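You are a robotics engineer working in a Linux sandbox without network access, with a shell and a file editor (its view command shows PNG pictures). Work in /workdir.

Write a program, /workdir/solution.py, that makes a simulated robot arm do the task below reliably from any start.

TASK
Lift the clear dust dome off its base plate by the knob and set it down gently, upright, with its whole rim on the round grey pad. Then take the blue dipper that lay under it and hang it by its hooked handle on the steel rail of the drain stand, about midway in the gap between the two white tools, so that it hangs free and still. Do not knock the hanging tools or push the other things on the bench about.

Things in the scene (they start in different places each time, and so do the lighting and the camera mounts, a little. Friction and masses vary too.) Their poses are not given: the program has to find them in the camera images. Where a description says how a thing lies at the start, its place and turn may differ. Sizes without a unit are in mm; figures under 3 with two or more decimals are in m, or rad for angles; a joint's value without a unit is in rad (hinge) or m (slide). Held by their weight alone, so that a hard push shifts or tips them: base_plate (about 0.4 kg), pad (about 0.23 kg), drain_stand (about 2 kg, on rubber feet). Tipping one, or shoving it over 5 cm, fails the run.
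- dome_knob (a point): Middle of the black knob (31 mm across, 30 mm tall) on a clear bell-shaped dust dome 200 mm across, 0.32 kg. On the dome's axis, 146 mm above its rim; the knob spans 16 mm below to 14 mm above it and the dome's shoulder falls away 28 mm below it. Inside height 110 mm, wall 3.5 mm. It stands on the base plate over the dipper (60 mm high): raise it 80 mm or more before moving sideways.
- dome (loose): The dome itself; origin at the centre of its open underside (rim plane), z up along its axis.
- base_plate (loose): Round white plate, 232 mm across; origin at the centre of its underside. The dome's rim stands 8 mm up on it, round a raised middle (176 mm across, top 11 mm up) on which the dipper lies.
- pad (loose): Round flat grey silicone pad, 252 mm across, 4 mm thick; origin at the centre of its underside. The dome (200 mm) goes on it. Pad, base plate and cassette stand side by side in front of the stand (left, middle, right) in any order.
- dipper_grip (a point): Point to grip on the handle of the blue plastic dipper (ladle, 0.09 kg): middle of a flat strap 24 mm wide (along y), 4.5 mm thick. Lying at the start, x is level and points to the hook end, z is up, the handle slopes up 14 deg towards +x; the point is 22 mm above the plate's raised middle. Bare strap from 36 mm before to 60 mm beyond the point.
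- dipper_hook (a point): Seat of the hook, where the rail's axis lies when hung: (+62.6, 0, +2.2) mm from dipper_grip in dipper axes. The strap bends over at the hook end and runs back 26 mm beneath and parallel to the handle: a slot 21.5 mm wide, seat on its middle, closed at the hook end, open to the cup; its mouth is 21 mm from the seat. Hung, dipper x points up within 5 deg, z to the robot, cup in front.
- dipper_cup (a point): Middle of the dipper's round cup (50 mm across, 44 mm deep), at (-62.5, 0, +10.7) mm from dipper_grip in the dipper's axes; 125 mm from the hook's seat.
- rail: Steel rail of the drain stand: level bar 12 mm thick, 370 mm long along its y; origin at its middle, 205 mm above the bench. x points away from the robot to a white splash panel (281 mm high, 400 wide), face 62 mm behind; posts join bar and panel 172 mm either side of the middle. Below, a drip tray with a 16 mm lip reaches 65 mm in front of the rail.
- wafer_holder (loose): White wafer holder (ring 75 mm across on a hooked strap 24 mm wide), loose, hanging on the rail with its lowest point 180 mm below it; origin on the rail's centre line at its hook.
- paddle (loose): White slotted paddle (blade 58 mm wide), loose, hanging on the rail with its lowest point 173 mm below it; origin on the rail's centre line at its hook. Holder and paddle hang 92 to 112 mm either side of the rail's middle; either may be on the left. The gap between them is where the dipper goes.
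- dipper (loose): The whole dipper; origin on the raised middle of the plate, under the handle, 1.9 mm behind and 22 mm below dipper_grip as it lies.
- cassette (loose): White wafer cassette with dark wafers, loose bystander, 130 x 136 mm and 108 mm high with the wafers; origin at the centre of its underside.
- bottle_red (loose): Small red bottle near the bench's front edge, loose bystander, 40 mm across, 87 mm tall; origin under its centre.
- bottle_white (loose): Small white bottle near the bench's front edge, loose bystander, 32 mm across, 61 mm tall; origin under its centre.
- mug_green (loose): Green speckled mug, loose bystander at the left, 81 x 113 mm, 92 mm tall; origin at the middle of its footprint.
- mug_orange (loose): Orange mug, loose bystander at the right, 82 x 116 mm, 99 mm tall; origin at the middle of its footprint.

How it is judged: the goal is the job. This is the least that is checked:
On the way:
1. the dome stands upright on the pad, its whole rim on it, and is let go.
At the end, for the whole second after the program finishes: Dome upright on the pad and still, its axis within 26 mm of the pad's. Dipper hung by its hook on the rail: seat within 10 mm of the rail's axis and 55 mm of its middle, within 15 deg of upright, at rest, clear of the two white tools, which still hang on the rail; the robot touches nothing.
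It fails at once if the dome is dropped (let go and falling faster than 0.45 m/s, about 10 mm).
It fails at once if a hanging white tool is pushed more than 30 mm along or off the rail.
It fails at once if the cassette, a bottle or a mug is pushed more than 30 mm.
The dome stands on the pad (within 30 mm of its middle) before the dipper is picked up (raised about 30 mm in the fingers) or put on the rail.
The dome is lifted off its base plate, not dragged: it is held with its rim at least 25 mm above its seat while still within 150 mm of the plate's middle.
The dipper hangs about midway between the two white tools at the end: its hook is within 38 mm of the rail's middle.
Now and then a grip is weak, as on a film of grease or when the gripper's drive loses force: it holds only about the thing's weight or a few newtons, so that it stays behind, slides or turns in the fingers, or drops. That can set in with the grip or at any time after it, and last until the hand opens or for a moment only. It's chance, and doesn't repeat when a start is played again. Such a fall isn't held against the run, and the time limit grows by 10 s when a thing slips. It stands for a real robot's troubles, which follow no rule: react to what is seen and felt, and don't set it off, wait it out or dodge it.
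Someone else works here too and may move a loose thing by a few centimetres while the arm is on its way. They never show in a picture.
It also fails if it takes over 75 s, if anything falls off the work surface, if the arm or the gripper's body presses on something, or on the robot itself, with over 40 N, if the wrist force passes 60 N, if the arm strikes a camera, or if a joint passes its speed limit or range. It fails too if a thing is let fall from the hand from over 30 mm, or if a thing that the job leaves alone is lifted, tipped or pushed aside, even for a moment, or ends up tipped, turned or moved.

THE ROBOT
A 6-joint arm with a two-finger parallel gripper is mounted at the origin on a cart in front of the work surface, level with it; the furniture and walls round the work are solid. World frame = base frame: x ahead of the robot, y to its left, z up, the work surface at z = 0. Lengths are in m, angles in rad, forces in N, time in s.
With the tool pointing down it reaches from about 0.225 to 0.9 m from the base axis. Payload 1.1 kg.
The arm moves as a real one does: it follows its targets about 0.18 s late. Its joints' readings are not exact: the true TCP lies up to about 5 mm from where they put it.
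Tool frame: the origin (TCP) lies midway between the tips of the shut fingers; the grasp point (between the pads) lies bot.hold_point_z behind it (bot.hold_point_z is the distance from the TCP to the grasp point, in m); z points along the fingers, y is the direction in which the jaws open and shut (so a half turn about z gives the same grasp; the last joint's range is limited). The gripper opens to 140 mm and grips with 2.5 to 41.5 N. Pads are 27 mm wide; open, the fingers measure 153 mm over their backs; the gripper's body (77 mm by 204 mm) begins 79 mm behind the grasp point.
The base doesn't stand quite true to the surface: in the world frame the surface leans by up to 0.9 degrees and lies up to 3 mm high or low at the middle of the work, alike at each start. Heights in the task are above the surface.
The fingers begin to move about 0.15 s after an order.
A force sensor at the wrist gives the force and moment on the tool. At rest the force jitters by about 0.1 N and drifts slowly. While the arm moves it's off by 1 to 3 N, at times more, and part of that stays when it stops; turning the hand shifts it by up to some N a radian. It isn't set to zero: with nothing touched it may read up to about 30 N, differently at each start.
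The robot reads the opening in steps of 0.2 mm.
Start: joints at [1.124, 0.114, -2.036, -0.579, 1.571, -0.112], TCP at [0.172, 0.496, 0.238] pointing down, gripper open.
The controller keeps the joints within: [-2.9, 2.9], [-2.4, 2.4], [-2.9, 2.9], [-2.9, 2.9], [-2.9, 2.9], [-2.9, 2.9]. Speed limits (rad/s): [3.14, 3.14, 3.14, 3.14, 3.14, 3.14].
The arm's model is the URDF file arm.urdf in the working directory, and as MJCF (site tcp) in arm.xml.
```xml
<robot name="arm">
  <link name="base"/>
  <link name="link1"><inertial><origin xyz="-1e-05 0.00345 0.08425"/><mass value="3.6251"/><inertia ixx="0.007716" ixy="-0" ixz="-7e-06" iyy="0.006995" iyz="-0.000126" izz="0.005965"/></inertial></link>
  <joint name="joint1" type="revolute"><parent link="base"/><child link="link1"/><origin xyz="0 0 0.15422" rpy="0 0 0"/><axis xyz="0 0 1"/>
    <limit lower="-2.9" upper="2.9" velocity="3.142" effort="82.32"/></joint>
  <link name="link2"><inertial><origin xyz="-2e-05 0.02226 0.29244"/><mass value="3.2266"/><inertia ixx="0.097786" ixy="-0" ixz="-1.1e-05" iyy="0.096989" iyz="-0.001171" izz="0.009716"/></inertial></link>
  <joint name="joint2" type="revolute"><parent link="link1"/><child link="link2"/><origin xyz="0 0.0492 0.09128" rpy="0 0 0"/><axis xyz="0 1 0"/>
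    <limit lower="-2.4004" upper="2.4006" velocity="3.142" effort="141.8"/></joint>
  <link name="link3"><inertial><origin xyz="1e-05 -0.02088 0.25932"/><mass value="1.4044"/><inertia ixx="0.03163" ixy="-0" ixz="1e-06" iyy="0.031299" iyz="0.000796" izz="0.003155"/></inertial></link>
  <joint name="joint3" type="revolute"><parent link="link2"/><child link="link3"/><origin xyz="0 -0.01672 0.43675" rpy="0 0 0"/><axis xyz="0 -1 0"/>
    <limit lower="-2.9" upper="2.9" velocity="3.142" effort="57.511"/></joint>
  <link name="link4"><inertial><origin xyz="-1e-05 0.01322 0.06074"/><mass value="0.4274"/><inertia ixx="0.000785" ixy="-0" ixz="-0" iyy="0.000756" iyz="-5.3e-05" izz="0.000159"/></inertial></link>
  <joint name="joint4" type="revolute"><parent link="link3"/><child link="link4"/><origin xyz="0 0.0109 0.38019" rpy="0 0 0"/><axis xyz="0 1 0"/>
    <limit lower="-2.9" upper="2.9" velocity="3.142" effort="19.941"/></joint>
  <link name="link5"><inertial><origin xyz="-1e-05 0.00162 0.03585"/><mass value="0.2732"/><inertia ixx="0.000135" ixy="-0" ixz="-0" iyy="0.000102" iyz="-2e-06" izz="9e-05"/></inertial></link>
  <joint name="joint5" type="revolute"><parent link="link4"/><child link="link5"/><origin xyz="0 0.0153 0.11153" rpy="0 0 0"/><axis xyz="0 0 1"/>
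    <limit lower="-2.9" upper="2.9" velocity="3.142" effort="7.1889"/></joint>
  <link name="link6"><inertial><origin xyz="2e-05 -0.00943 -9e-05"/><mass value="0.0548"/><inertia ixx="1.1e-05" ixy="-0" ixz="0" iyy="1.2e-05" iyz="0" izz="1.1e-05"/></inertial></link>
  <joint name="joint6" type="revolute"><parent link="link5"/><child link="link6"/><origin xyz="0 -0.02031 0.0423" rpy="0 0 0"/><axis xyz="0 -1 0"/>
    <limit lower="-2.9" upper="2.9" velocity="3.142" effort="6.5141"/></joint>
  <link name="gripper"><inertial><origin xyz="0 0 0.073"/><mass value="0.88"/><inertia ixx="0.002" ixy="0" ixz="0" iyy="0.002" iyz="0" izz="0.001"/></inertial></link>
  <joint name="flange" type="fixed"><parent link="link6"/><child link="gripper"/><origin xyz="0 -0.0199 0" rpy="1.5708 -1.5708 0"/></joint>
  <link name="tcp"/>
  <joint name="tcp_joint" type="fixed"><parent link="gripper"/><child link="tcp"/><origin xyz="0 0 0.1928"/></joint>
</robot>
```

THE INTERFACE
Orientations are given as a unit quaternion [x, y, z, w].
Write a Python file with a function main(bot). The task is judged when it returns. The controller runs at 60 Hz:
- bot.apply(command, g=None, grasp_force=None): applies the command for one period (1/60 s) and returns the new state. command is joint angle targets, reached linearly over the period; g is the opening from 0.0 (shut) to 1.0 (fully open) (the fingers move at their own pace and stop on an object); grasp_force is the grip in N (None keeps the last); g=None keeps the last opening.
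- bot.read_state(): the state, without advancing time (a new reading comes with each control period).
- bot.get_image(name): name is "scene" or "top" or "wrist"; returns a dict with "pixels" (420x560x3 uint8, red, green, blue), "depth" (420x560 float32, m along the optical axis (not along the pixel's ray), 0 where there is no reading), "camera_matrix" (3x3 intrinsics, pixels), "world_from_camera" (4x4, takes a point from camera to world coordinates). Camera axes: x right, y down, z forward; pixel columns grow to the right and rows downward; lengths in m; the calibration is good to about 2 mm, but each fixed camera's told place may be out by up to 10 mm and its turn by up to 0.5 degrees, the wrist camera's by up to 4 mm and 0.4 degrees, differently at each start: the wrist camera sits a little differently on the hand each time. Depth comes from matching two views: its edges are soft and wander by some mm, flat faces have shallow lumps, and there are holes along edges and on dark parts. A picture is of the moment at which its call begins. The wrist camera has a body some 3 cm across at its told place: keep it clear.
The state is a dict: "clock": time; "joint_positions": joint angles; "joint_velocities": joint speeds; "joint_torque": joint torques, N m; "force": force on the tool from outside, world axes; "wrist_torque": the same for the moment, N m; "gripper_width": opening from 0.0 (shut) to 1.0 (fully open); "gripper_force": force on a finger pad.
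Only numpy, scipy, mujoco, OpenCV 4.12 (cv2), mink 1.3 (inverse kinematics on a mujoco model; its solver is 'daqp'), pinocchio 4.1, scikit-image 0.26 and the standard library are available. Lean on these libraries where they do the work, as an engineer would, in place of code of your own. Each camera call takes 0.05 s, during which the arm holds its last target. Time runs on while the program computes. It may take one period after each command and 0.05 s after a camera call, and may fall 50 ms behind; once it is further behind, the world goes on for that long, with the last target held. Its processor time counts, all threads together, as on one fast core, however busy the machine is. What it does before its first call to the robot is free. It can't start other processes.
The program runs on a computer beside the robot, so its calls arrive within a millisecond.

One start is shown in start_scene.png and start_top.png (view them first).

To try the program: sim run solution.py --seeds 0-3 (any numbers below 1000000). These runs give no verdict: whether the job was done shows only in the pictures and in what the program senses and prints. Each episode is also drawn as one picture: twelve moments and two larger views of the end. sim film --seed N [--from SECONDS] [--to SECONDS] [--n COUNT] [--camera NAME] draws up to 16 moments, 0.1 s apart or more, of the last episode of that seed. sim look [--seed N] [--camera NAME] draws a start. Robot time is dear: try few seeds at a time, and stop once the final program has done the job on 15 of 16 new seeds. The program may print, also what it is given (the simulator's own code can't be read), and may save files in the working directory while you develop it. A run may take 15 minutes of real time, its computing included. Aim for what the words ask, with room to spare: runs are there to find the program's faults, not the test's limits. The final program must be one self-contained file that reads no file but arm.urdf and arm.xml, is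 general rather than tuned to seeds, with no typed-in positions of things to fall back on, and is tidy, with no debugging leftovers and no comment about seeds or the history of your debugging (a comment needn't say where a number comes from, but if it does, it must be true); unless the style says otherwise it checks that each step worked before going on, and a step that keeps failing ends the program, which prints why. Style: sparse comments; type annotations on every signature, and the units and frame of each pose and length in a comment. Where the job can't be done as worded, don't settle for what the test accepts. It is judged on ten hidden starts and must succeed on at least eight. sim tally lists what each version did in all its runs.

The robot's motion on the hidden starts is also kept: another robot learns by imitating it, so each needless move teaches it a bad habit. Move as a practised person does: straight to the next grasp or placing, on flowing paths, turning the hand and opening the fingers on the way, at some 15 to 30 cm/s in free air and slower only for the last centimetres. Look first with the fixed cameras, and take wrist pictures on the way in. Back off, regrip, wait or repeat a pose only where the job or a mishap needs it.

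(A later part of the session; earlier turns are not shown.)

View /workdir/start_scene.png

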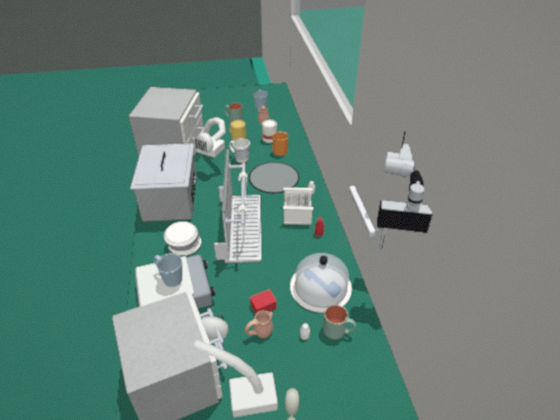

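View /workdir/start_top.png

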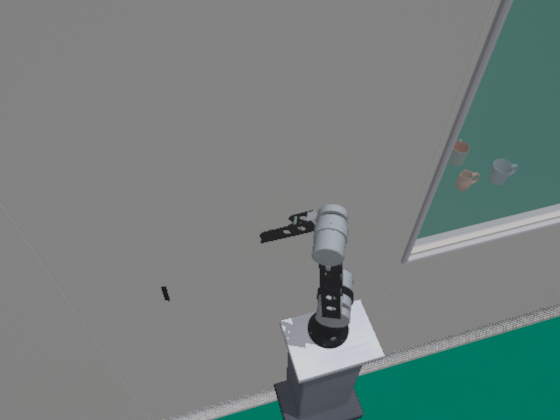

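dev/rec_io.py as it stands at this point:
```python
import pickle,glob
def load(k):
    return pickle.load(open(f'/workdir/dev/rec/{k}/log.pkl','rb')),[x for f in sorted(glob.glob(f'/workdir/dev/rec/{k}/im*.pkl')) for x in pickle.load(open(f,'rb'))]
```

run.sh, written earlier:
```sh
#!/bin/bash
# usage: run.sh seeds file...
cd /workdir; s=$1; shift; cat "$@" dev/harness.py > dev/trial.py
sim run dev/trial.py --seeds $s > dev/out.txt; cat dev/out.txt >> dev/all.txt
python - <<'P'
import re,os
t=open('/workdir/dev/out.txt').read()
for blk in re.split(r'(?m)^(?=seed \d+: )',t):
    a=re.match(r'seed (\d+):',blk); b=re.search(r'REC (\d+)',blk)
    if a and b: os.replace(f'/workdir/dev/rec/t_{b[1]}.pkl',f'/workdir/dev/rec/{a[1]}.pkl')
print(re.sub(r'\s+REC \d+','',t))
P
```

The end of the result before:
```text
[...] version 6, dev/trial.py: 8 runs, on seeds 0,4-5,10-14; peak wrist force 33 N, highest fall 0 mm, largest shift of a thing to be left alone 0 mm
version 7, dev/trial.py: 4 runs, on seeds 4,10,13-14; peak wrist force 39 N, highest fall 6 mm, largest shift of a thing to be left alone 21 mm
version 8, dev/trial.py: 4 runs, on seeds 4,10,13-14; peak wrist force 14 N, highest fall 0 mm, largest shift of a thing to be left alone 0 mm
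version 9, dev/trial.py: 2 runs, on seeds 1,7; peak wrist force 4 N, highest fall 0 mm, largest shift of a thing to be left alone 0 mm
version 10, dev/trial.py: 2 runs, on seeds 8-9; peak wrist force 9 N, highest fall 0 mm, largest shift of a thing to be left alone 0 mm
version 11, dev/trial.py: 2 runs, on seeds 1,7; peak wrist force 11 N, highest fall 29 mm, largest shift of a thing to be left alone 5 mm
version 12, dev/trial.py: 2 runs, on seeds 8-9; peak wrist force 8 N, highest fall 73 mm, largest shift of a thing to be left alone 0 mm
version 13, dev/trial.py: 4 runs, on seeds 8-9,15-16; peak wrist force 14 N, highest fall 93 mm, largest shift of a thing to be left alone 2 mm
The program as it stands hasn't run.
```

```bash
cd /workdir && sed -n 1160,1430p solution.py
```

```bash
cd /workdir && tail -80 dev/all.txt | cut -c1-260 | grep -v -E '^\s+(carry|dipper|hook|hung|option) '
```

```text
                break

    # ---- the dipper

    def hang_dipper(self, again: bool) -> None:
        robot = self.robot
        if again:
            self.recover_dipper()
        for _ in range(4):
            if not robot.gripping:
                self.locate_dipper()
                if self.dipper_is_hung():
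                    break
                self.grip_dipper()
            swing, gap = self.choose_swing(self.held)
            if gap > TIGHT:
                self.hook_dipper(swing)
                break
            self.lay_dipper()
        else:
            raise Mishap("the dipper cannot be gripped so as to hang it")
        self.release_dipper()

    def dipper_is_hung(self) -> bool:
        x, y, z = to_local(self.rail, to_world(self.dipper, SEAT))
        return np.hypot(x, z) < 0.007 and abs(y) < 0.025 and angle_between(self.dipper, hanging_pose(self.rail)) < 0.4

    def recover_dipper(self) -> None:
        """Take stock after a mishap, leaving the hand either open or with a sound hold on the dipper."""
        robot = self.robot
        robot.wait(0.15)
        view = robot.look()
        held = find_held_dipper(view, self.held) if robot.gripping else None
        self.note_bystanders(view, self.dome)
        self.dipper_known = False
        if held is not None:
            self.held, self.dipper = held, view.tool @ held
            gap = (to_world(self.dipper, DIPPER_POINTS) - to_world(self.lifted_from, DIPPER_POINTS).min(axis=0))[:, 2].min()
            if self.slipping:
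                self.put_back(gap)
        elif not robot.gripping:
            robot.opening = JAWS_READY
        self.slipping = False

    def locate_dipper(self) -> None:
        if self.dipper_known:
            return
        robot = self.robot
        dipper = self.look_for(find_dipper)
        if dipper is None:
            points = dipper_points(robot.look("scene"))
            self.look_over(np.median(points, axis=0) if len(points) > 10 else self.dipper[:3, 3])
            dipper = self.look_for(find_dipper)
        if dipper is None:
            points = dipper_points(robot.look())
            self.dipper = pose(np.median(points, axis=0)) if len(points) > 50 else self.plate
        self.dipper, self.dipper_known = required(dipper, "dipper"), True
        print('  found dipper', round(robot.state['clock'], 2), self.dipper[:3, 3].round(3), self.dipper[2, :3].round(2), round(heading_of(self.dipper), 2))  # DBG

    def choose_swing(self, held: Array) -> tuple[float, float]:
        """The swing (rad) to hook the dipper on with, and the clearance (m) that it leaves."""
        options = []
        for swing in np.radians((0, 7, 14)):
            keys = hooking_keys(self.rail, held, swing)
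            options.append((swing, self.clearance([key for key, _ in keys[::2]], held)))
            if options[-1][1] > 0.6 * ROOM:
                break
        return max(options, key=lambda option: merit(*option))

    def grasps(self) -> Iterator[Array]:
        """TCP poses in the dipper frame, best first.

        First come those that leave room both to pick the dipper up and to hang it,
        then those by which it can be laid on the plate to be gripped anew.
        """
        self.bystanders = self.bystanders[dipper_shape(to_local(self.dipper, self.bystanders)) > 0.012]
        options = []
        for lean in np.radians((49, 54, 44, 59, 39, 64, 34, 69, 29)):
            grasp = hanging_grasp(lean)
            picking = self.clearance([self.dipper @ grasp])
            if picking > TIGHT:
                swing, hanging = self.choose_swing(np.linalg.inv(grasp))
                print('  option', round(np.degrees(lean)), round(np.degrees(swing)), round(picking, 4), round(hanging, 4))  # DBG
                if merit(swing, min(picking, hanging)) >= ROOM:
                    yield grasp
                elif hanging > TIGHT:
                    options.append((merit(swing, min(picking, hanging)), grasp))
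        yield from (grasp for _, grasp in sorted(options, key=lambda option: -option[0])[:3])
        grasps = [grasp for grasp in fetching_grasps(self.dipper) if self.clearance([self.dipper @ grasp]) > 2 * TIGHT]
        while grasps:
            best, _ = next(self.layings(grasps, self.dipper), (None, None))
            if best is None:
                return
            yield best
            grasps = [grasp for grasp in grasps if grasp is not best]

    def layings(self, grasps: list[Array], lay: Array) -> Iterator[tuple[Array, Array]]:
        """Grasps and dipper poses, best first, for putting it on the plate; lay is its pose as it was picked up.

        It should settle right way up or stand on its cup; failing that it is put down as it lay.
        """
        attitudes = [(pose(turn=(0, -slope, 0)) @ pose(turn=(roll, 0, 0)), slope + 2 * abs(roll))
                     for slope, roll in product(np.radians((14, 25, 35, 45, 55, 62)), (0, 0.3, -0.3))]
        attitudes.append((pose(turn=(0, -np.pi / 2, 0)), 1.1))
        if level_distance(lay, self.plate) > 0.05:
            attitudes.append((pose(turn=-UP * heading_of(lay)) @ shifted(lay, -lay[:3, 3]), 2.5))
        options = []
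        for attitude, bother in attitudes:
            points = to_world(attitude, DIPPER_POINTS)
            attitude = shifted(attitude, (-(points[:, 0].min() + points[:, 0].max()) / 2, 0, -points[:, 2].min()))
            steep = [grasp for grasp in grasps if attitude[2] @ grasp[:, 2] < -0.5]
            for turn in np.radians(np.arange(-90, 91, 30)):
                dipper = self.plate @ pose(turn=UP * (heading_of(self.rail) + turn)) @ attitude
                likeness = np.trace(lay[:3, :3].T @ dipper[:3, :3])
                options += [(bother + 0.1 * abs(turn) - 0.15 * likeness + 2 * dipper[2] @ grasp[:, 2], grasp, dipper)
                            for grasp in steep]
        options.sort(key=lambda option: option[0])
        for _, grasp, dipper in options[:300]:
            needed = [dipper @ grasp, raised(dipper @ grasp, 0.06)]
            if dipper[2, 0] > 0.99:
                needed.append(dipper @ hanging_grasp(1.0))
            if all(self.clearance([tool]) > 3 * TIGHT for tool in needed):
                print('  laying', round(self.robot.state['clock'], 2), dipper[2, :3].round(2), grasp[:3, 2].round(2), grasp[:3, 3].round(3), (dipper @ grasp)[:3, 2].round(2))  # DBG
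                yield grasp, dipper

    def grip_dipper(self) -> None:
        robot, planned = self.robot, self.dipper
        for grasp in islice(self.grasps(), 8):
            goal = planned @ grasp
            height = self.arch_height(goal)
            ending = [(goal, 0.04)]
            if height > goal[2, 3] + 0.02 or distance(robot.target, goal) > 0.05:
                ending.insert(0, (raised(goal, 0.05), MEDIUM))
            with suppress(Mishap):
                path = self.travel(ending, height, 0.035)
                break
        else:
            raise Mishap("there is no room for the hand at the dipper")
        print('  grasp', round(robot.state['clock'], 2), grasp[:3, 2].round(2), round(np.degrees(heading_of(self.dipper))), self.dipper[:3, 3].round(3), self.rail[:3, 3].round(3))  # DBG
        unseen = 0

        def watch(view: View) -> None:
            nonlocal unseen
            dipper = find_dipper(view, self.dipper)
            print('  dipper', round(robot.state['clock'], 2), None if dipper is None else (dipper[:3, 3].round(4), dipper[2, :3].round(3), round(heading_of(dipper), 3)))  # DBG
            unseen = unseen + 1 if dipper is None else 0
            if dipper is not None:
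                self.dipper = dipper
                moved = distance(dipper, planned) > 0.012 or angle_between(dipper, planned) > 0.15
                if moved and (angle_between(dipper, planned) > 0.6 or self.clearance([dipper @ grasp]) < 0.008):
                    raise Mishap("the dipper has moved")
                path.retarget(dipper @ grasp)
            elif unseen > 2 and path.time_left < 0.7:
                raise Mishap("the dipper is not where it was")

        robot.opening = JAWS_READY
        if not robot.follow(path, watch, lambda: path.entered and np.linalg.norm(robot.push) > 7):
            robot.halt()
        robot.shut_jaws()
        self.held, self.lifted_from, self.dipper_known = np.linalg.inv(grasp), self.dipper, False
        at_cup = grasp[0, 3] < -0.035
        width = CUP_WIDTH if at_cup else STRAP_WIDTH if abs(grasp[1, 1]) > 0.5 else STRAP_THICKNESS
        if not robot.gripping or abs(robot.width - width) > 0.005:
            robot.open_jaws(JAWS_READY)
            raise Mishap("the fingers missed the dipper")

    def track_held_dipper(self, view: View) -> None:
        if not self.robot.gripping:
            raise Mishap("the dipper left the fingers")
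        held = find_held_dipper(view, self.held)
        self.held = self.held if held is None else held
        self.dipper = view.tool @ self.held

    def lay_dipper(self) -> None:
        """Lay the dipper on the plate, to grip it anew."""
        robot = self.robot
        for grasp, place in islice(self.layings([np.linalg.inv(self.held)], self.lifted_from), 6):
            with suppress(Mishap):
                tool = place @ grasp
                path = self.travel(landing_keys(tool), self.arch_height(tool), OVERTRAVEL + 0.015, self.held)
                break
        else:
            raise Mishap("there is no room to lay the dipper down")

        def watch(view: View) -> None:
            self.track_held_dipper(view)
            dipper = path.goal @ self.held
            path.retarget(raised(path.goal, self.plate[2, 3] - OVERTRAVEL - to_world(dipper, DIPPER_POINTS)[:, 2].min()))

        self.land(path, watch, 1.5)
        robot.open_jaws(JAWS_READY)
        robot.follow(Path([(robot.target, 0.09), (raised(robot.target @ pose(-UP * 0.03), 0.04), MEDIUM)]))
        self.dipper = place

    def hook_dipper(self, swing: float) -> None:
        robot = self.robot
        start, gripped = robot.target, self.held
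        ending = hooking_keys(self.rail, self.held, swing)
        if distance(start, ending[0][0]) > 0.05:
            ending.insert(0, (shifted(ending[0][0], self.rail[:3, :3] @ (-0.025, 0, 0.04)), FAST))
        path = self.travel(ending, ending[0][0][2, 3], 0.045, self.held)
        unseen = 2

        def watch(view: View) -> None:
            nonlocal unseen
            self.track_held_dipper(view)
            rail = find_rail(view, self.rail)
            print('  hook', round(robot.state['clock'], 2), round(path.time_left, 1), round(robot.state['gripper_force'], 1), (to_world(self.held, SEAT) - to_world(gripped, SEAT)).round(4), round(turn_between(gripped, self.held)[1], 3), None if rail is None else (rail[:3, 3].round(4), round(heading_of(rail), 3)))  # DBG
            self.rail, unseen = (self.rail, unseen + 1) if rail is None else (rail, 0)
            if path.entered and unseen > 2:
                raise Mishap("the rail is not to be seen")
            slid = distance(self.held, gripped) > 0.008 or angle_between(self.held, gripped) > 0.15
            just_lifted = level_distance(robot.target, self.lifted_from @ np.linalg.inv(gripped)) < 0.006
            self.slipping = just_lifted and (slid or robot.grip_weak)
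            seated = distance(self.dipper, hanging_pose(self.rail)) < 0.02
            if self.slipping or (slid and not seated):
                raise Mishap("the dipper is slipping")
            path.retarget(hooking_keys(self.rail, self.held, swing)[-1][0])

        def stop() -> bool:
            if not robot.gripping:
                raise Mishap("the dipper left the fingers")
            return path.entered and np.linalg.norm(robot.push) > 5

        try:
            if not robot.follow(path, watch, stop):
                robot.halt()
                if distance(robot.tool, path.goal) > 0.006:
                    raise Mishap("the dipper caught on the rail")
        except Mishap:
            if path.entered and robot.gripping:
                path.reverse()
                robot.follow(path)
            raise
        robot.wait(0.1)
        self.dipper = robot.tool @ self.held

    def release_dipper(self) -> None:
        """Let go, draw the hand back and see that the dipper hangs still."""
        robot = self.robot
        robot.open_jaws(JAWS_READY)
        swings = deque(maxlen=4)  # rad, about the rail

        def watch(view: View) -> None:
            rail = find_rail(view, self.rail)
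            self.rail = self.rail if rail is None else rail
            self.dipper = required(find_dipper(view, self.dipper), "dipper")
            swings.append(turn_between(hanging_pose(self.rail), self.dipper) @ self.rail[:3, 1])
            print('  hung', round(robot.state['clock'], 2), rail is not None, to_local(self.rail, to_world(self.dipper, SEAT)).round(4), np.degrees(swings[-1]).round(1))  # DBG

        if distance(robot.target, self.dipper) < 0.06:
            back = robot.target @ pose(-UP * 0.05)
            robot.follow(Path([(robot.target, 0.1), (back, MEDIUM), (raised(back @ pose(-UP * 0.04), 0.02), MEDIUM)]),
                         watch, every=0.15)
        for _ in range(40):
            watch(robot.look())
            if not self.dipper_is_hung():
                raise Mishap("the dipper does not hang on the rail")
            if len(swings) == swings.maxlen and np.ptp(swings) < np.radians(1.2):
                return
            robot.wait(0.1)
        raise Mishap("the dipper keeps swinging")


def main(bot: Any) -> None:
    try:
        Job(bot).run()
        print("Done: the dome stands on the pad and the dipper hangs on the rail.")
    except (Failure, Mishap) as reason:
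        print(f"Stopped: {reason}.")
```

```text
    Done: the dome stands on the pad and the dipper hangs on the rail.
    REC 72317829
seed 16: ran (19.37 s, 0.52 s of it while the program computed)
  peaks (forces smoothed over 0.04 s; joint_speed as a share of its limit): {'wrist_N': 7.51, 'joint_speed': 0.58}; upsets: ['pad was moved 20 mm at 4.8 s']
  printed:
      landed 6.44 [0.0004 0.0002 0.0008]
      released 6.76 [0.0004 0.0001 0.0007] 0.01
      path 0.0 False 0.05 0.025
      grasp 6.76 [-0.81 -0.   -0.59] -21 [0.444 0.34  0.031] [0.685 0.038 0.206]
      path 0.0 False 0.05 0.0204
    At 10.7 s: the dipper is slipping.
      found dipper 12.57 [0.449 0.34  0.033] [0.25 0.02 0.97] -0.38
      path 0.0 False 0.05 0.025
      grasp 12.57 [-0.81 -0.   -0.59] -22 [0.449 0.34  0.033] [0.685 0.038 0.206]
      path 0.0 False 0.05 0.0204
      INJECT at 15.42
    At 16.0 s: the dipper is slipping.
      found dipper 16.37 [0.631 0.089 0.024] [0.29 0.   0.96] -0.38
    At 16.4 s: there is no room for the hand at the dipper.
      found dipper 16.98 [0.63  0.091 0.025] [0.29 0.02 0.96] -0.36
    At 17.0 s: there is no room for the hand at the dipper.
      found dipper 17.43 [0.63  0.092 0.025] [0.29 0.02 0.96] -0.35
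    At 17.4 s: there is no room for the hand at the dipper.
      found dipper 17.88 [0.631 0.091 0.025] [ 0.29 -0.01  0.96] -0.34
    At 17.9 s: there is no room for the hand at the dipper.
    Stopped: could not hang the dipper in 6 tries.
    REC 74065530
seed 8 drawn, picture: /workdir/pics/film_59_8.png
seed 9 drawn, picture: /workdir/pics/film_59_9.png
seed 15 drawn, picture: /workdir/pics/film_59_15.png
seed 16 drawn, picture: /workdir/pics/film_59_16.png
4 run
```

```bash
cd /workdir && echo "INJECT=('dipper',(2.0,3.2),.3)" > dev/inj.py && dev/run.sh 8,16 solution.py dev/inj.py | cut -c1-260
```

```text
seed 8: ran (21.22 s, 0.23 s of it while the program computed)
  peaks (forces smoothed over 0.04 s; joint_speed as a share of its limit): {'wrist_N': 7.47, 'joint_speed': 0.69}; upsets: ['pad was moved 16 mm at 5.6 s']
  printed:
      path 0.0 False 0.0399 0.025
      grasp 7.61 [-0.81 -0.   -0.59] -1 [0.474 0.295 0.03 ] [0.659 0.022 0.205]
      path 0.0 False 0.039 0.0199
      INJECT at 12.88
    At 13.1 s: the dipper is slipping.
      path 0.0 False 0.05 0.0225
    At 13.5 s: the dipper left the fingers.
      path 0.0 False 0.05 0.025
    At 15.5 s: the dipper is not to be seen.
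      path 0.0 False 0.05 0.025
    At 16.9 s: the dipper is not to be seen.
      path 0.0 False 0.05 0.025
    At 18.3 s: the dipper is not to be seen.
      path 0.0 False 0.05 0.025
    At 19.7 s: the dipper is not to be seen.
    Stopped: could not hang the dipper in 6 tries.
seed 16: ran (29.33 s, 0.73 s of it while the program computed)
  peaks (forces smoothed over 0.04 s; joint_speed as a share of its limit): {'wrist_N': 9.18, 'joint_speed': 0.56}; upsets: ['pad was moved 20 mm at 4.8 s']
  printed:
      path 0.0 False 0.05 0.025
      grasp 6.72 [-0.81 -0.   -0.59] -21 [0.444 0.338 0.031] [0.684 0.04  0.205]
      path 0.0 False 0.05 0.0204
      INJECT at 12.14
    At 12.5 s: the dipper is slipping.
      laying 12.74 [0.24 0.   0.97] [ 0.3  -0.   -0.96] [-0.008 -0.013  0.188] [ 0.52  0.01 -0.86]
      path 0.0 False 0.0317 0.0241
      found dipper 14.74 [0.597 0.115 0.023] [0.14 0.9  0.41] -0.54
      laying 14.74 [0.14 0.9  0.41] [-0.26 -0.96 -0.07] [-0.061 -0.003  0.025] [-0.27 -0.23 -0.94]
      path 0.0 False 0.0072 0.008
      path 0.0 True 0.0108 0.008
      grasp 14.74 [-0.26 -0.96 -0.07] -31 [0.597 0.115 0.023] [0.684 0.042 0.205]
    At 18.4 s: the fingers missed the dipper.
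      path 0.0 False 0.0076 0.008
      path 0.0 True 0.0086 0.008
      found dipper 22.63 [0.598 0.106 0.025] [0.18 0.84 0.51] -0.48
      laying 22.63 [0.18 0.84 0.51] [ 0.5  -0.87  0.  ] [0.026 0.004 0.   ] [ 0.63 -0.44 -0.64]
      path 0.0 False 0.0172 0.0103
      grasp 22.63 [ 0.5  -0.87  0.  ] -27 [0.598 0.106 0.025] [0.684 0.042 0.205]
    At 25.2 s: the fingers missed the dipper.
      found dipper 25.85 [0.6   0.108 0.025] [0.18 0.83 0.52] -0.47
      laying 25.85 [0.18 0.83 0.52] [ 0.5  -0.87  0.  ] [0.026 0.004 0.   ] [ 0.63 -0.45 -0.63]
      path 0.0 False 0.05 0.008
      grasp 25.85 [ 0.5  -0.87  0.  ] -27 [0.6   0.108 0.025] [0.684 0.042 0.205]
    At 26.3 s: the fingers missed the dipper.
      found dipper 26.67 [0.6   0.108 0.025] [0.19 0.83 0.53] -0.49
      laying 26.67 [0.19 0.83 0.53] [ 0.5  -0.87  0.  ] [0.026 0.004 0.   ] [ 0.64 -0.45 -0.62]
      path 0.0 False 0.05 0.008
      grasp 26.67 [ 0.5  -0.87  0.  ] -28 [0.6   0.108 0.025] [0.684 0.042 0.205]
    At 27.2 s: the fingers missed the dipper.
      found dipper 27.52 [0.601 0.108 0.025] [0.19 0.83 0.53] -0.48
      laying 27.52 [0.19 0.83 0.53] [ 0.5  -0.87  0.  ] [0.026 0.004 0.   ] [ 0.64 -0.45 -0.62]
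      path 0.0 False 0.05 0.008
      grasp 27.52 [ 0.5  -0.87  0.  ] -27 [0.601 0.108 0.025] [0.684 0.042 0.205]
    At 28.0 s: the fingers missed the dipper.
    Stopped: could not hang the dipper in 6 tries.
seed 8 drawn, picture: /workdir/pics/film_61_8.png
seed 16 drawn, picture: /workdir/pics/film_61_16.png
2 run
```

```bash
cd /workdir && sim film --seed 8 --from 12.6 --to 16 --n 12; sim film --seed 16 --from 12 --to 28 --n 16; cat dev/sheet.py
```

```text
picture: /workdir/pics/part_4_8.png
picture: /workdir/pics/part_5_16.png
import pickle,sys,cv2,numpy as np
from rec_io import load; log,ims=load(sys.argv[1])
t0,t1=float(sys.argv[2]),float(sys.argv[3]); sel=[(k,x) for k,x in enumerate(ims) if t0<=x[1]['clock']<=t1]
N=int(sys.argv[4]) if len(sys.argv)>4 else 16
sel=[sel[i] for i in np.unique(np.linspace(0,len(sel)-1,N).round().astype(int))]
t=[]
for k,(n,s,im) in sel:
    a=np.ascontiguousarray(im['pixels'][...,::-1]); cv2.putText(a,f"#{k} {s['clock']:.1f}",(5,25),0,.8,(0,255,255),2); t.append(cv2.resize(a,(448,336),interpolation=cv2.INTER_AREA))
while len(t)%4:t.append(t[0]*0)
cv2.imwrite('dev/v.png',np.vstack([np.hstack(t[i:i+4]) for i in range(0,len(t),4)]))
```

View /workdir/pics/part_4_8.png

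View /workdir/pics/part_5_16.png

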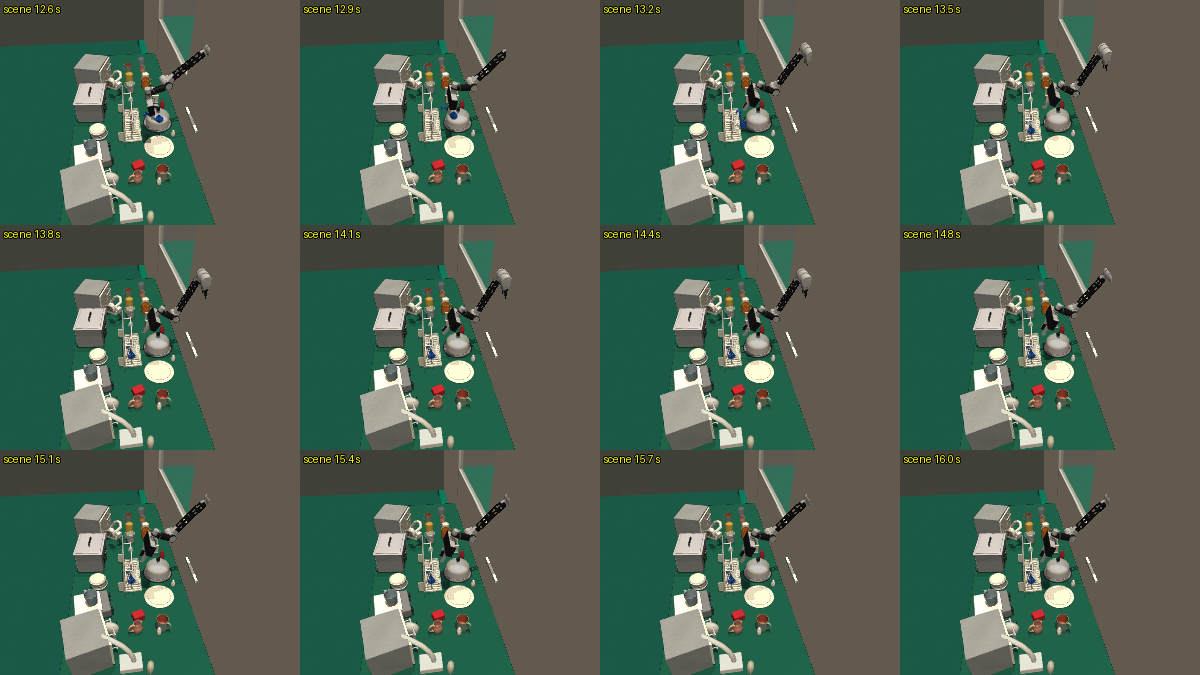

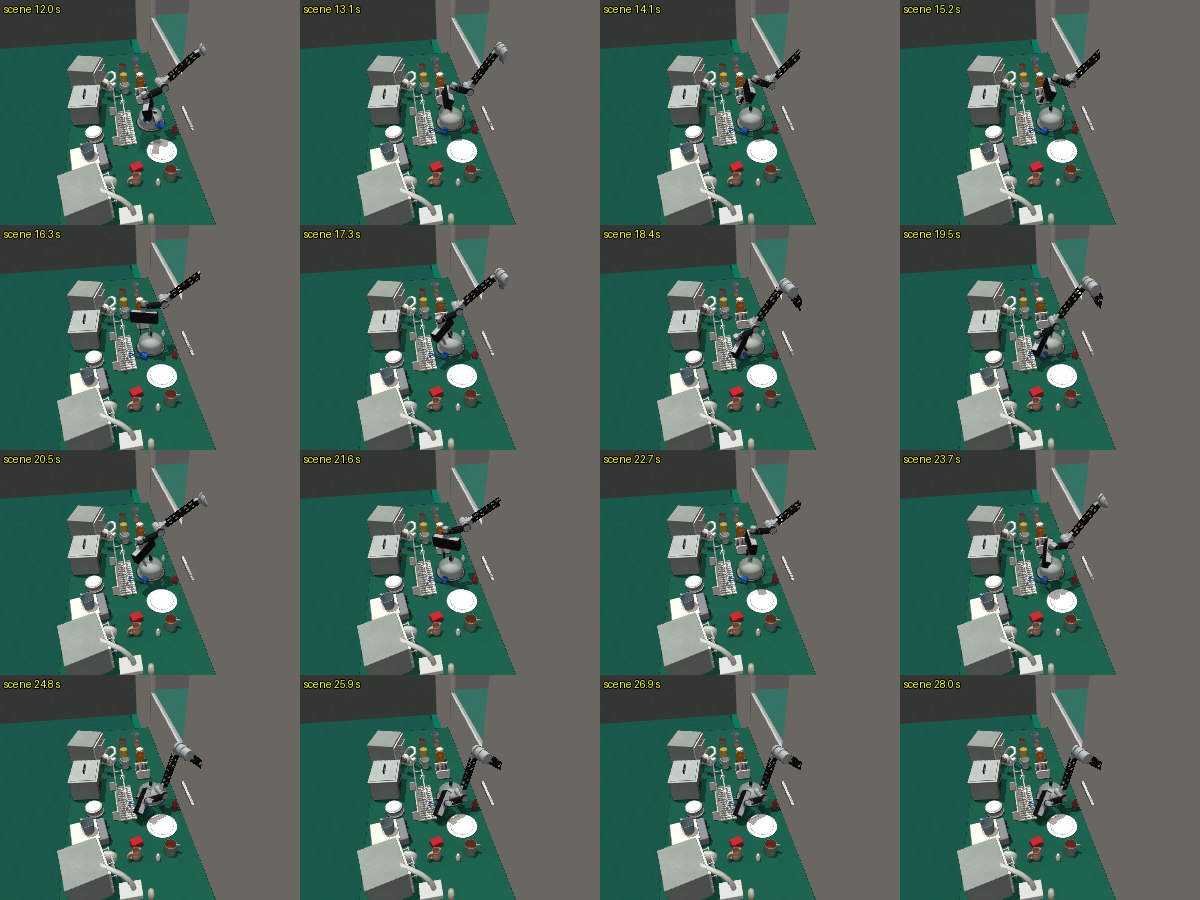

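```bash
cd /workdir && export OMP_NUM_THREADS=1 OPENBLAS_NUM_THREADS=1; python dev/sheet.py 16 16.5 28 12; cp dev/v.png dev/v16.png; python dev/sheet.py 8 13 21 8; python - <<'P'
import sys; sys.path.insert(0,'dev')
from rec_io import load; import numpy as np
log,ims=load('16')
for c,g,f,s in log:
    t=s['clock']
    if 17.3<t<18.6 or 24.4<t<25.4:
        if int(round(t*60))%3==0: print(round(t,2),g,round(s['gripper_width']*140,1),round(s['gripper_force'],1),np.round(s['force'],1))
P
```

View /workdir/dev/v16.png

View /workdir/dev/v.png

```text
17.35 0.4714285714285714 66.0 0.0 [10.8 -0.9 10.6]
17.4 0.4714285714285714 66.0 0.0 [9.7 0.3 9.4]
17.5 0.4714285714285714 66.0 0.0 [11.   0.2  9.6]
17.55 0.4714285714285714 66.0 0.0 [10.7 -0.3  8.5]
17.6 0.4714285714285714 66.0 0.0 [10.3  0.8  8.2]
17.65 0.4714285714285714 66.0 0.0 [11.5  0.6  8.3]
17.7 0.4714285714285714 66.0 0.0 [11.1  0.6  8.6]
17.75 0.4714285714285714 66.0 0.0 [11.6 -0.1  7.8]
17.8 0.4714285714285714 66.0 0.0 [10.1 -0.   8.8]
17.9 0.4714285714285714 66.0 0.0 [10.9 -0.6  9.2]
17.95 0.4714285714285714 66.0 0.0 [11.3 -0.9  9.1]
18.0 0.4714285714285714 66.0 0.0 [ 9.7 -1.1  8.6]
18.05 0.4714285714285714 66.0 0.0 [ 9.  -0.2  8.3]
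18.1 0.4714285714285714 66.0 0.0 [ 9.4 -0.9  8.7]
18.15 0.4714285714285714 66.0 0.0 [11.3 -1.8  8.6]
18.25 0.4714285714285714 66.0 0.0 [11.9 -1.   7.5]
18.3 0.4714285714285714 66.0 0.3 [10.9 -0.2  9.2]
18.35 0.4714285714285714 66.0 3.4 [ 8.6  0.7 17.9]
18.4 0.0 66.0 2.0 [12.   0.6 15.5]
18.45 0.4714285714285714 66.0 0.1 [10.  -0.5  7.7]
18.5 0.4714285714285714 66.0 0.0 [10.3 -0.3  8.5]
18.55 0.4714285714285714 65.1 0.0 [10.6 -0.6  8.8]
24.45 0.4714285714285714 66.0 0.0 [ 5.3 -0.4  9. ]
24.5 0.4714285714285714 66.0 0.0 [ 5.8 -0.3  8.1]
24.55 0.4714285714285714 66.0 0.0 [6.3 0.8 7.2]
24.6 0.4714285714285714 66.0 0.0 [ 5.6 -1.   9.1]
24.7 0.4714285714285714 66.0 0.0 [6.6 0.4 9.3]
24.75 0.4714285714285714 66.0 0.0 [ 6.7 -0.6  8.7]
24.8 0.4714285714285714 66.0 0.0 [ 5.  -1.4  8.1]
24.85 0.4714285714285714 66.0 0.0 [ 5.8 -0.8  8.7]
24.9 0.4714285714285714 66.0 0.0 [ 5.1 -1.2  8.5]
24.95 0.4714285714285714 66.0 0.0 [ 6.3 -1.3  8.6]
25.05 0.4714285714285714 66.0 1.0 [ 7.2 -0.8 10.7]
25.1 0.4714285714285714 66.0 1.3 [ 7.1 -0.6 12.2]
25.15 0.4714285714285714 66.0 1.6 [ 7.3 -0.5 13. ]
25.2 0.0 66.0 1.8 [ 7.3 -0.9 13.6]
25.25 0.4714285714285714 66.0 1.9 [ 7.1 -1.  13.9]
25.3 0.4714285714285714 66.0 1.9 [ 7.1 -1.  14.2]
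25.35 0.4714285714285714 65.1 2.7 [ 9.6 -0.1 12.1]
```

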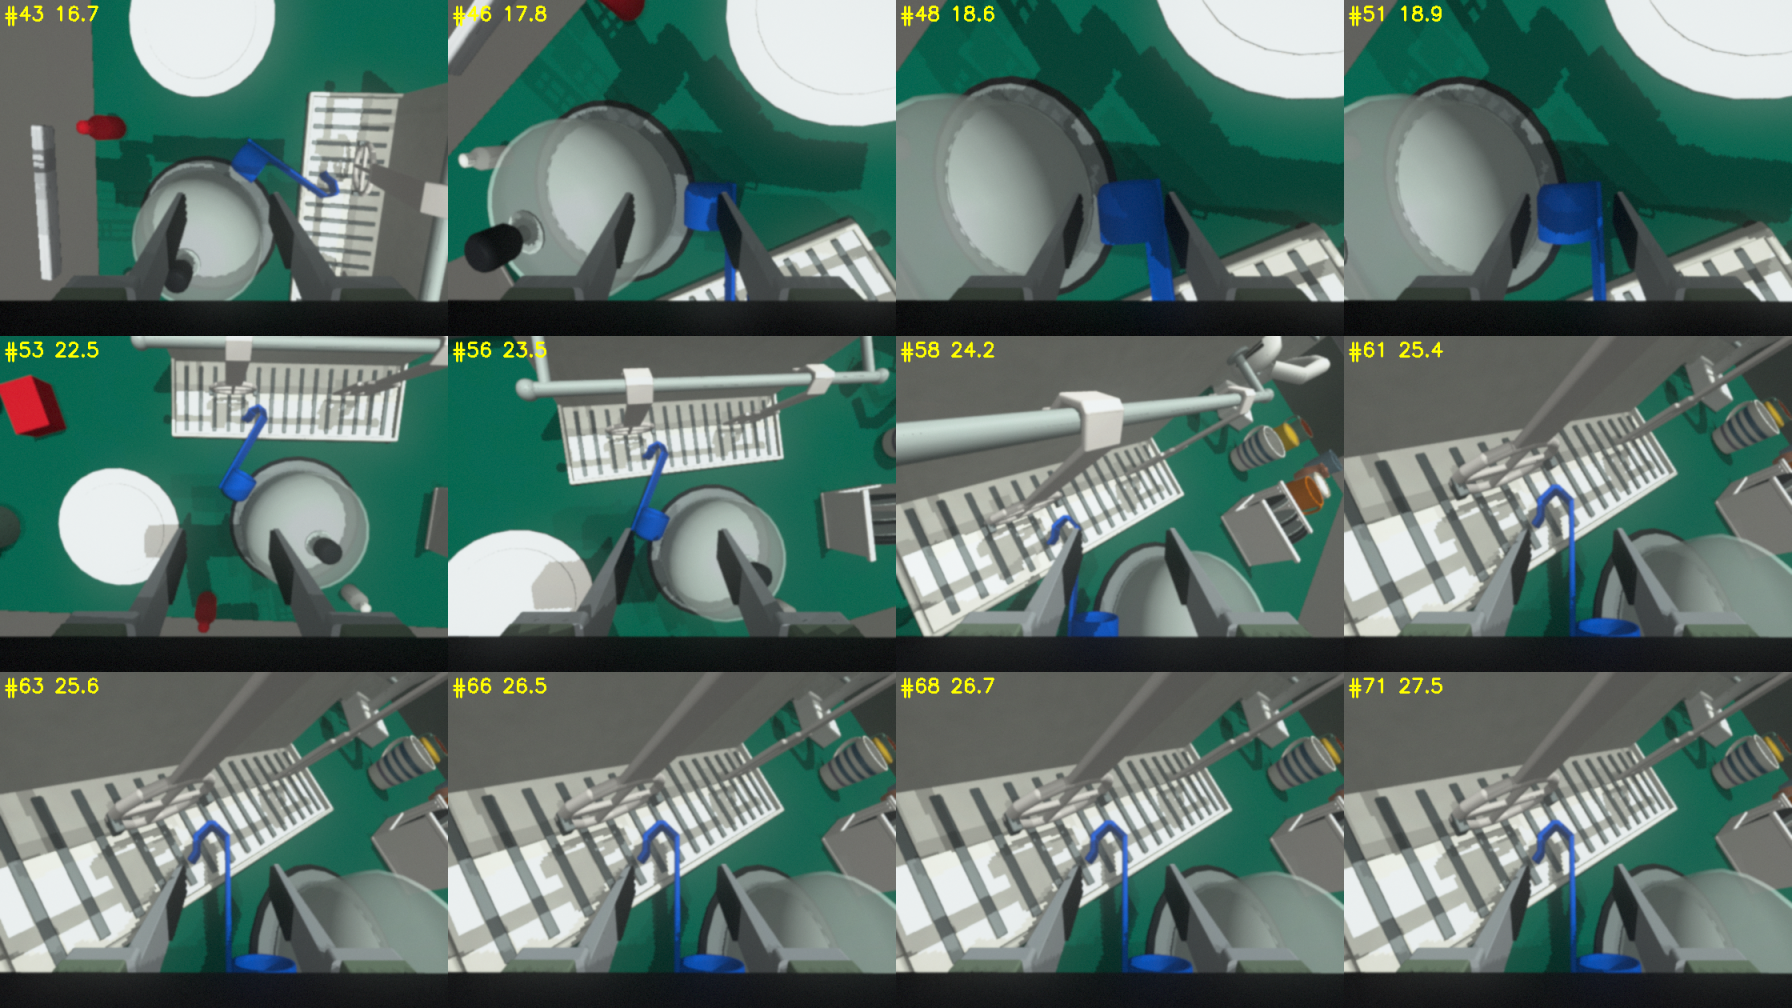

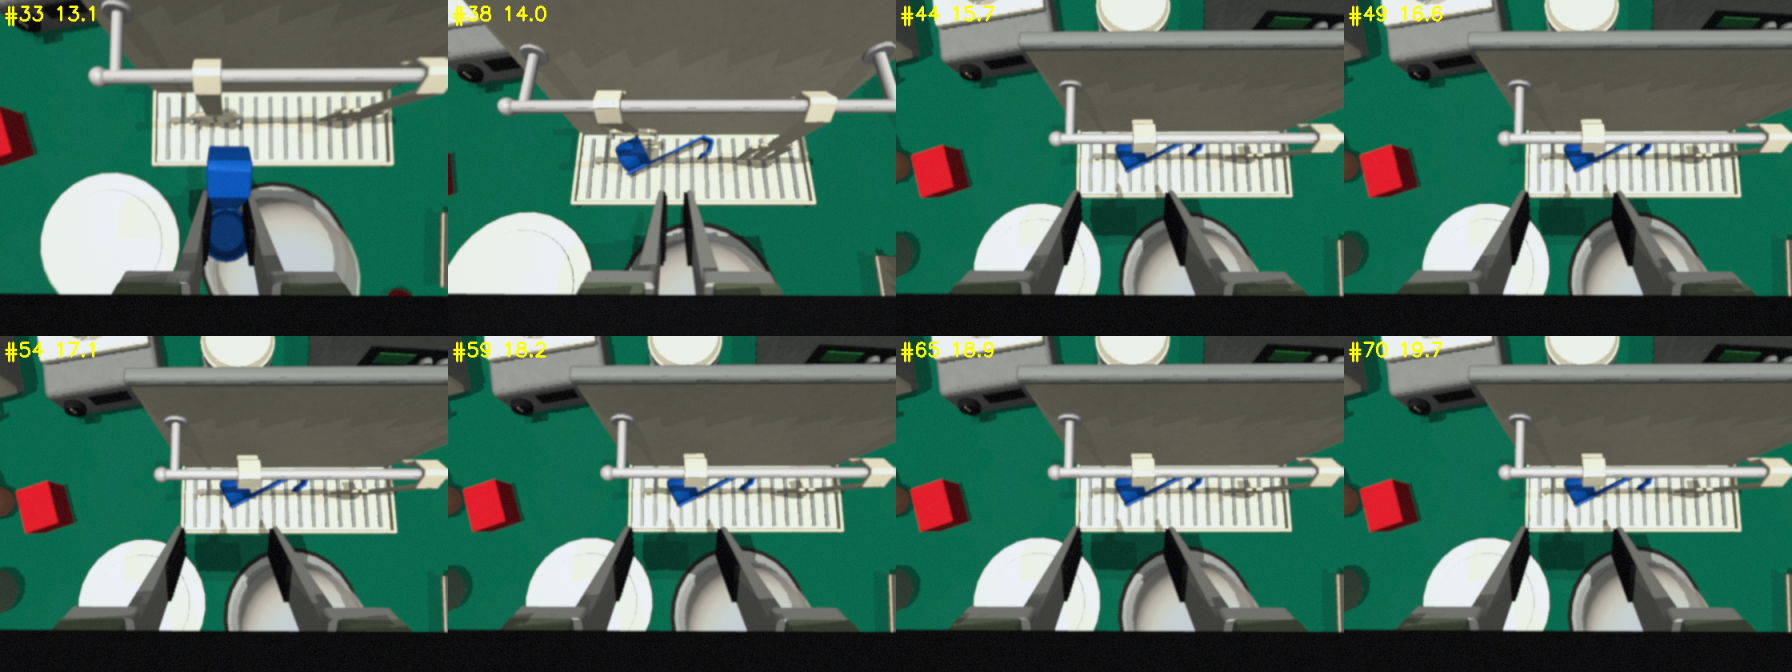

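```bash
cd /workdir && export OMP_NUM_THREADS=1 OPENBLAS_NUM_THREADS=1; python - <<'P'
import sys; sys.path.insert(0,'dev'); sys.path.insert(0,'.')
from rec_io import load; import numpy as np, solution as S
log,ims=load('8'); K=S.Kinematics()
for k in list(range(34,46)):
    n,s,im=ims[k]
    if n!='wrist': print(k,n); continue
    v=S.View(im,K.forward(s['joint_positions']),np.zeros(3))
    p=S.dipper_points(v); d=S.find_dipper(v)
    ax=np.linalg.svd(p-p.mean(0),full_matrices=False)[2][0] if len(p)>10 else None
    print(k,round(s['clock'],2),v.blue.sum(),len(p),None if ax is None else np.ptp((p@ax)).round(3),None if d is None else (d[:3,3].round(3),d[2,:3].round(2)), v.tool[:3,3].round(3), v.tool[:3,2].round(2))
P
```

```text
34 13.28 3390 3283 0.162 (array([0.623, 0.079, 0.111]), array([ 0.94, -0.13,  0.32])) [0.566 0.067 0.204] [ 0.49 -0.01 -0.87]
35 13.68 1530 1509 0.158 None [0.57  0.058 0.207] [ 0.55 -0.01 -0.84]
36 13.68 1535 1526 0.158 None [0.57  0.058 0.207] [ 0.55 -0.01 -0.84]
37 13.88 1558 1552 0.158 None [0.57  0.056 0.206] [ 0.55 -0.01 -0.83]
38 14.03 1553 1536 0.158 None [0.57  0.056 0.206] [ 0.55 -0.01 -0.83]
39 scene
40 15.16 1041 1030 0.159 None [0.594 0.136 0.259] [ 0.41 -0.01 -0.91]
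41 15.31 1043 1043 0.158 None [0.594 0.138 0.26 ] [ 0.4  -0.01 -0.92]
42 15.46 1023 1013 0.155 None [0.594 0.139 0.26 ] [ 0.4  -0.01 -0.92]
43 15.46 1024 1008 0.157 None [0.594 0.139 0.26 ] [ 0.4  -0.01 -0.92]
44 15.71 1025 1008 0.157 None [0.594 0.139 0.26 ] [ 0.4  -0.01 -0.92]
45 15.71 1020 1002 0.156 None [0.594 0.139 0.26 ] [ 0.4  -0.01 -0.92]
```

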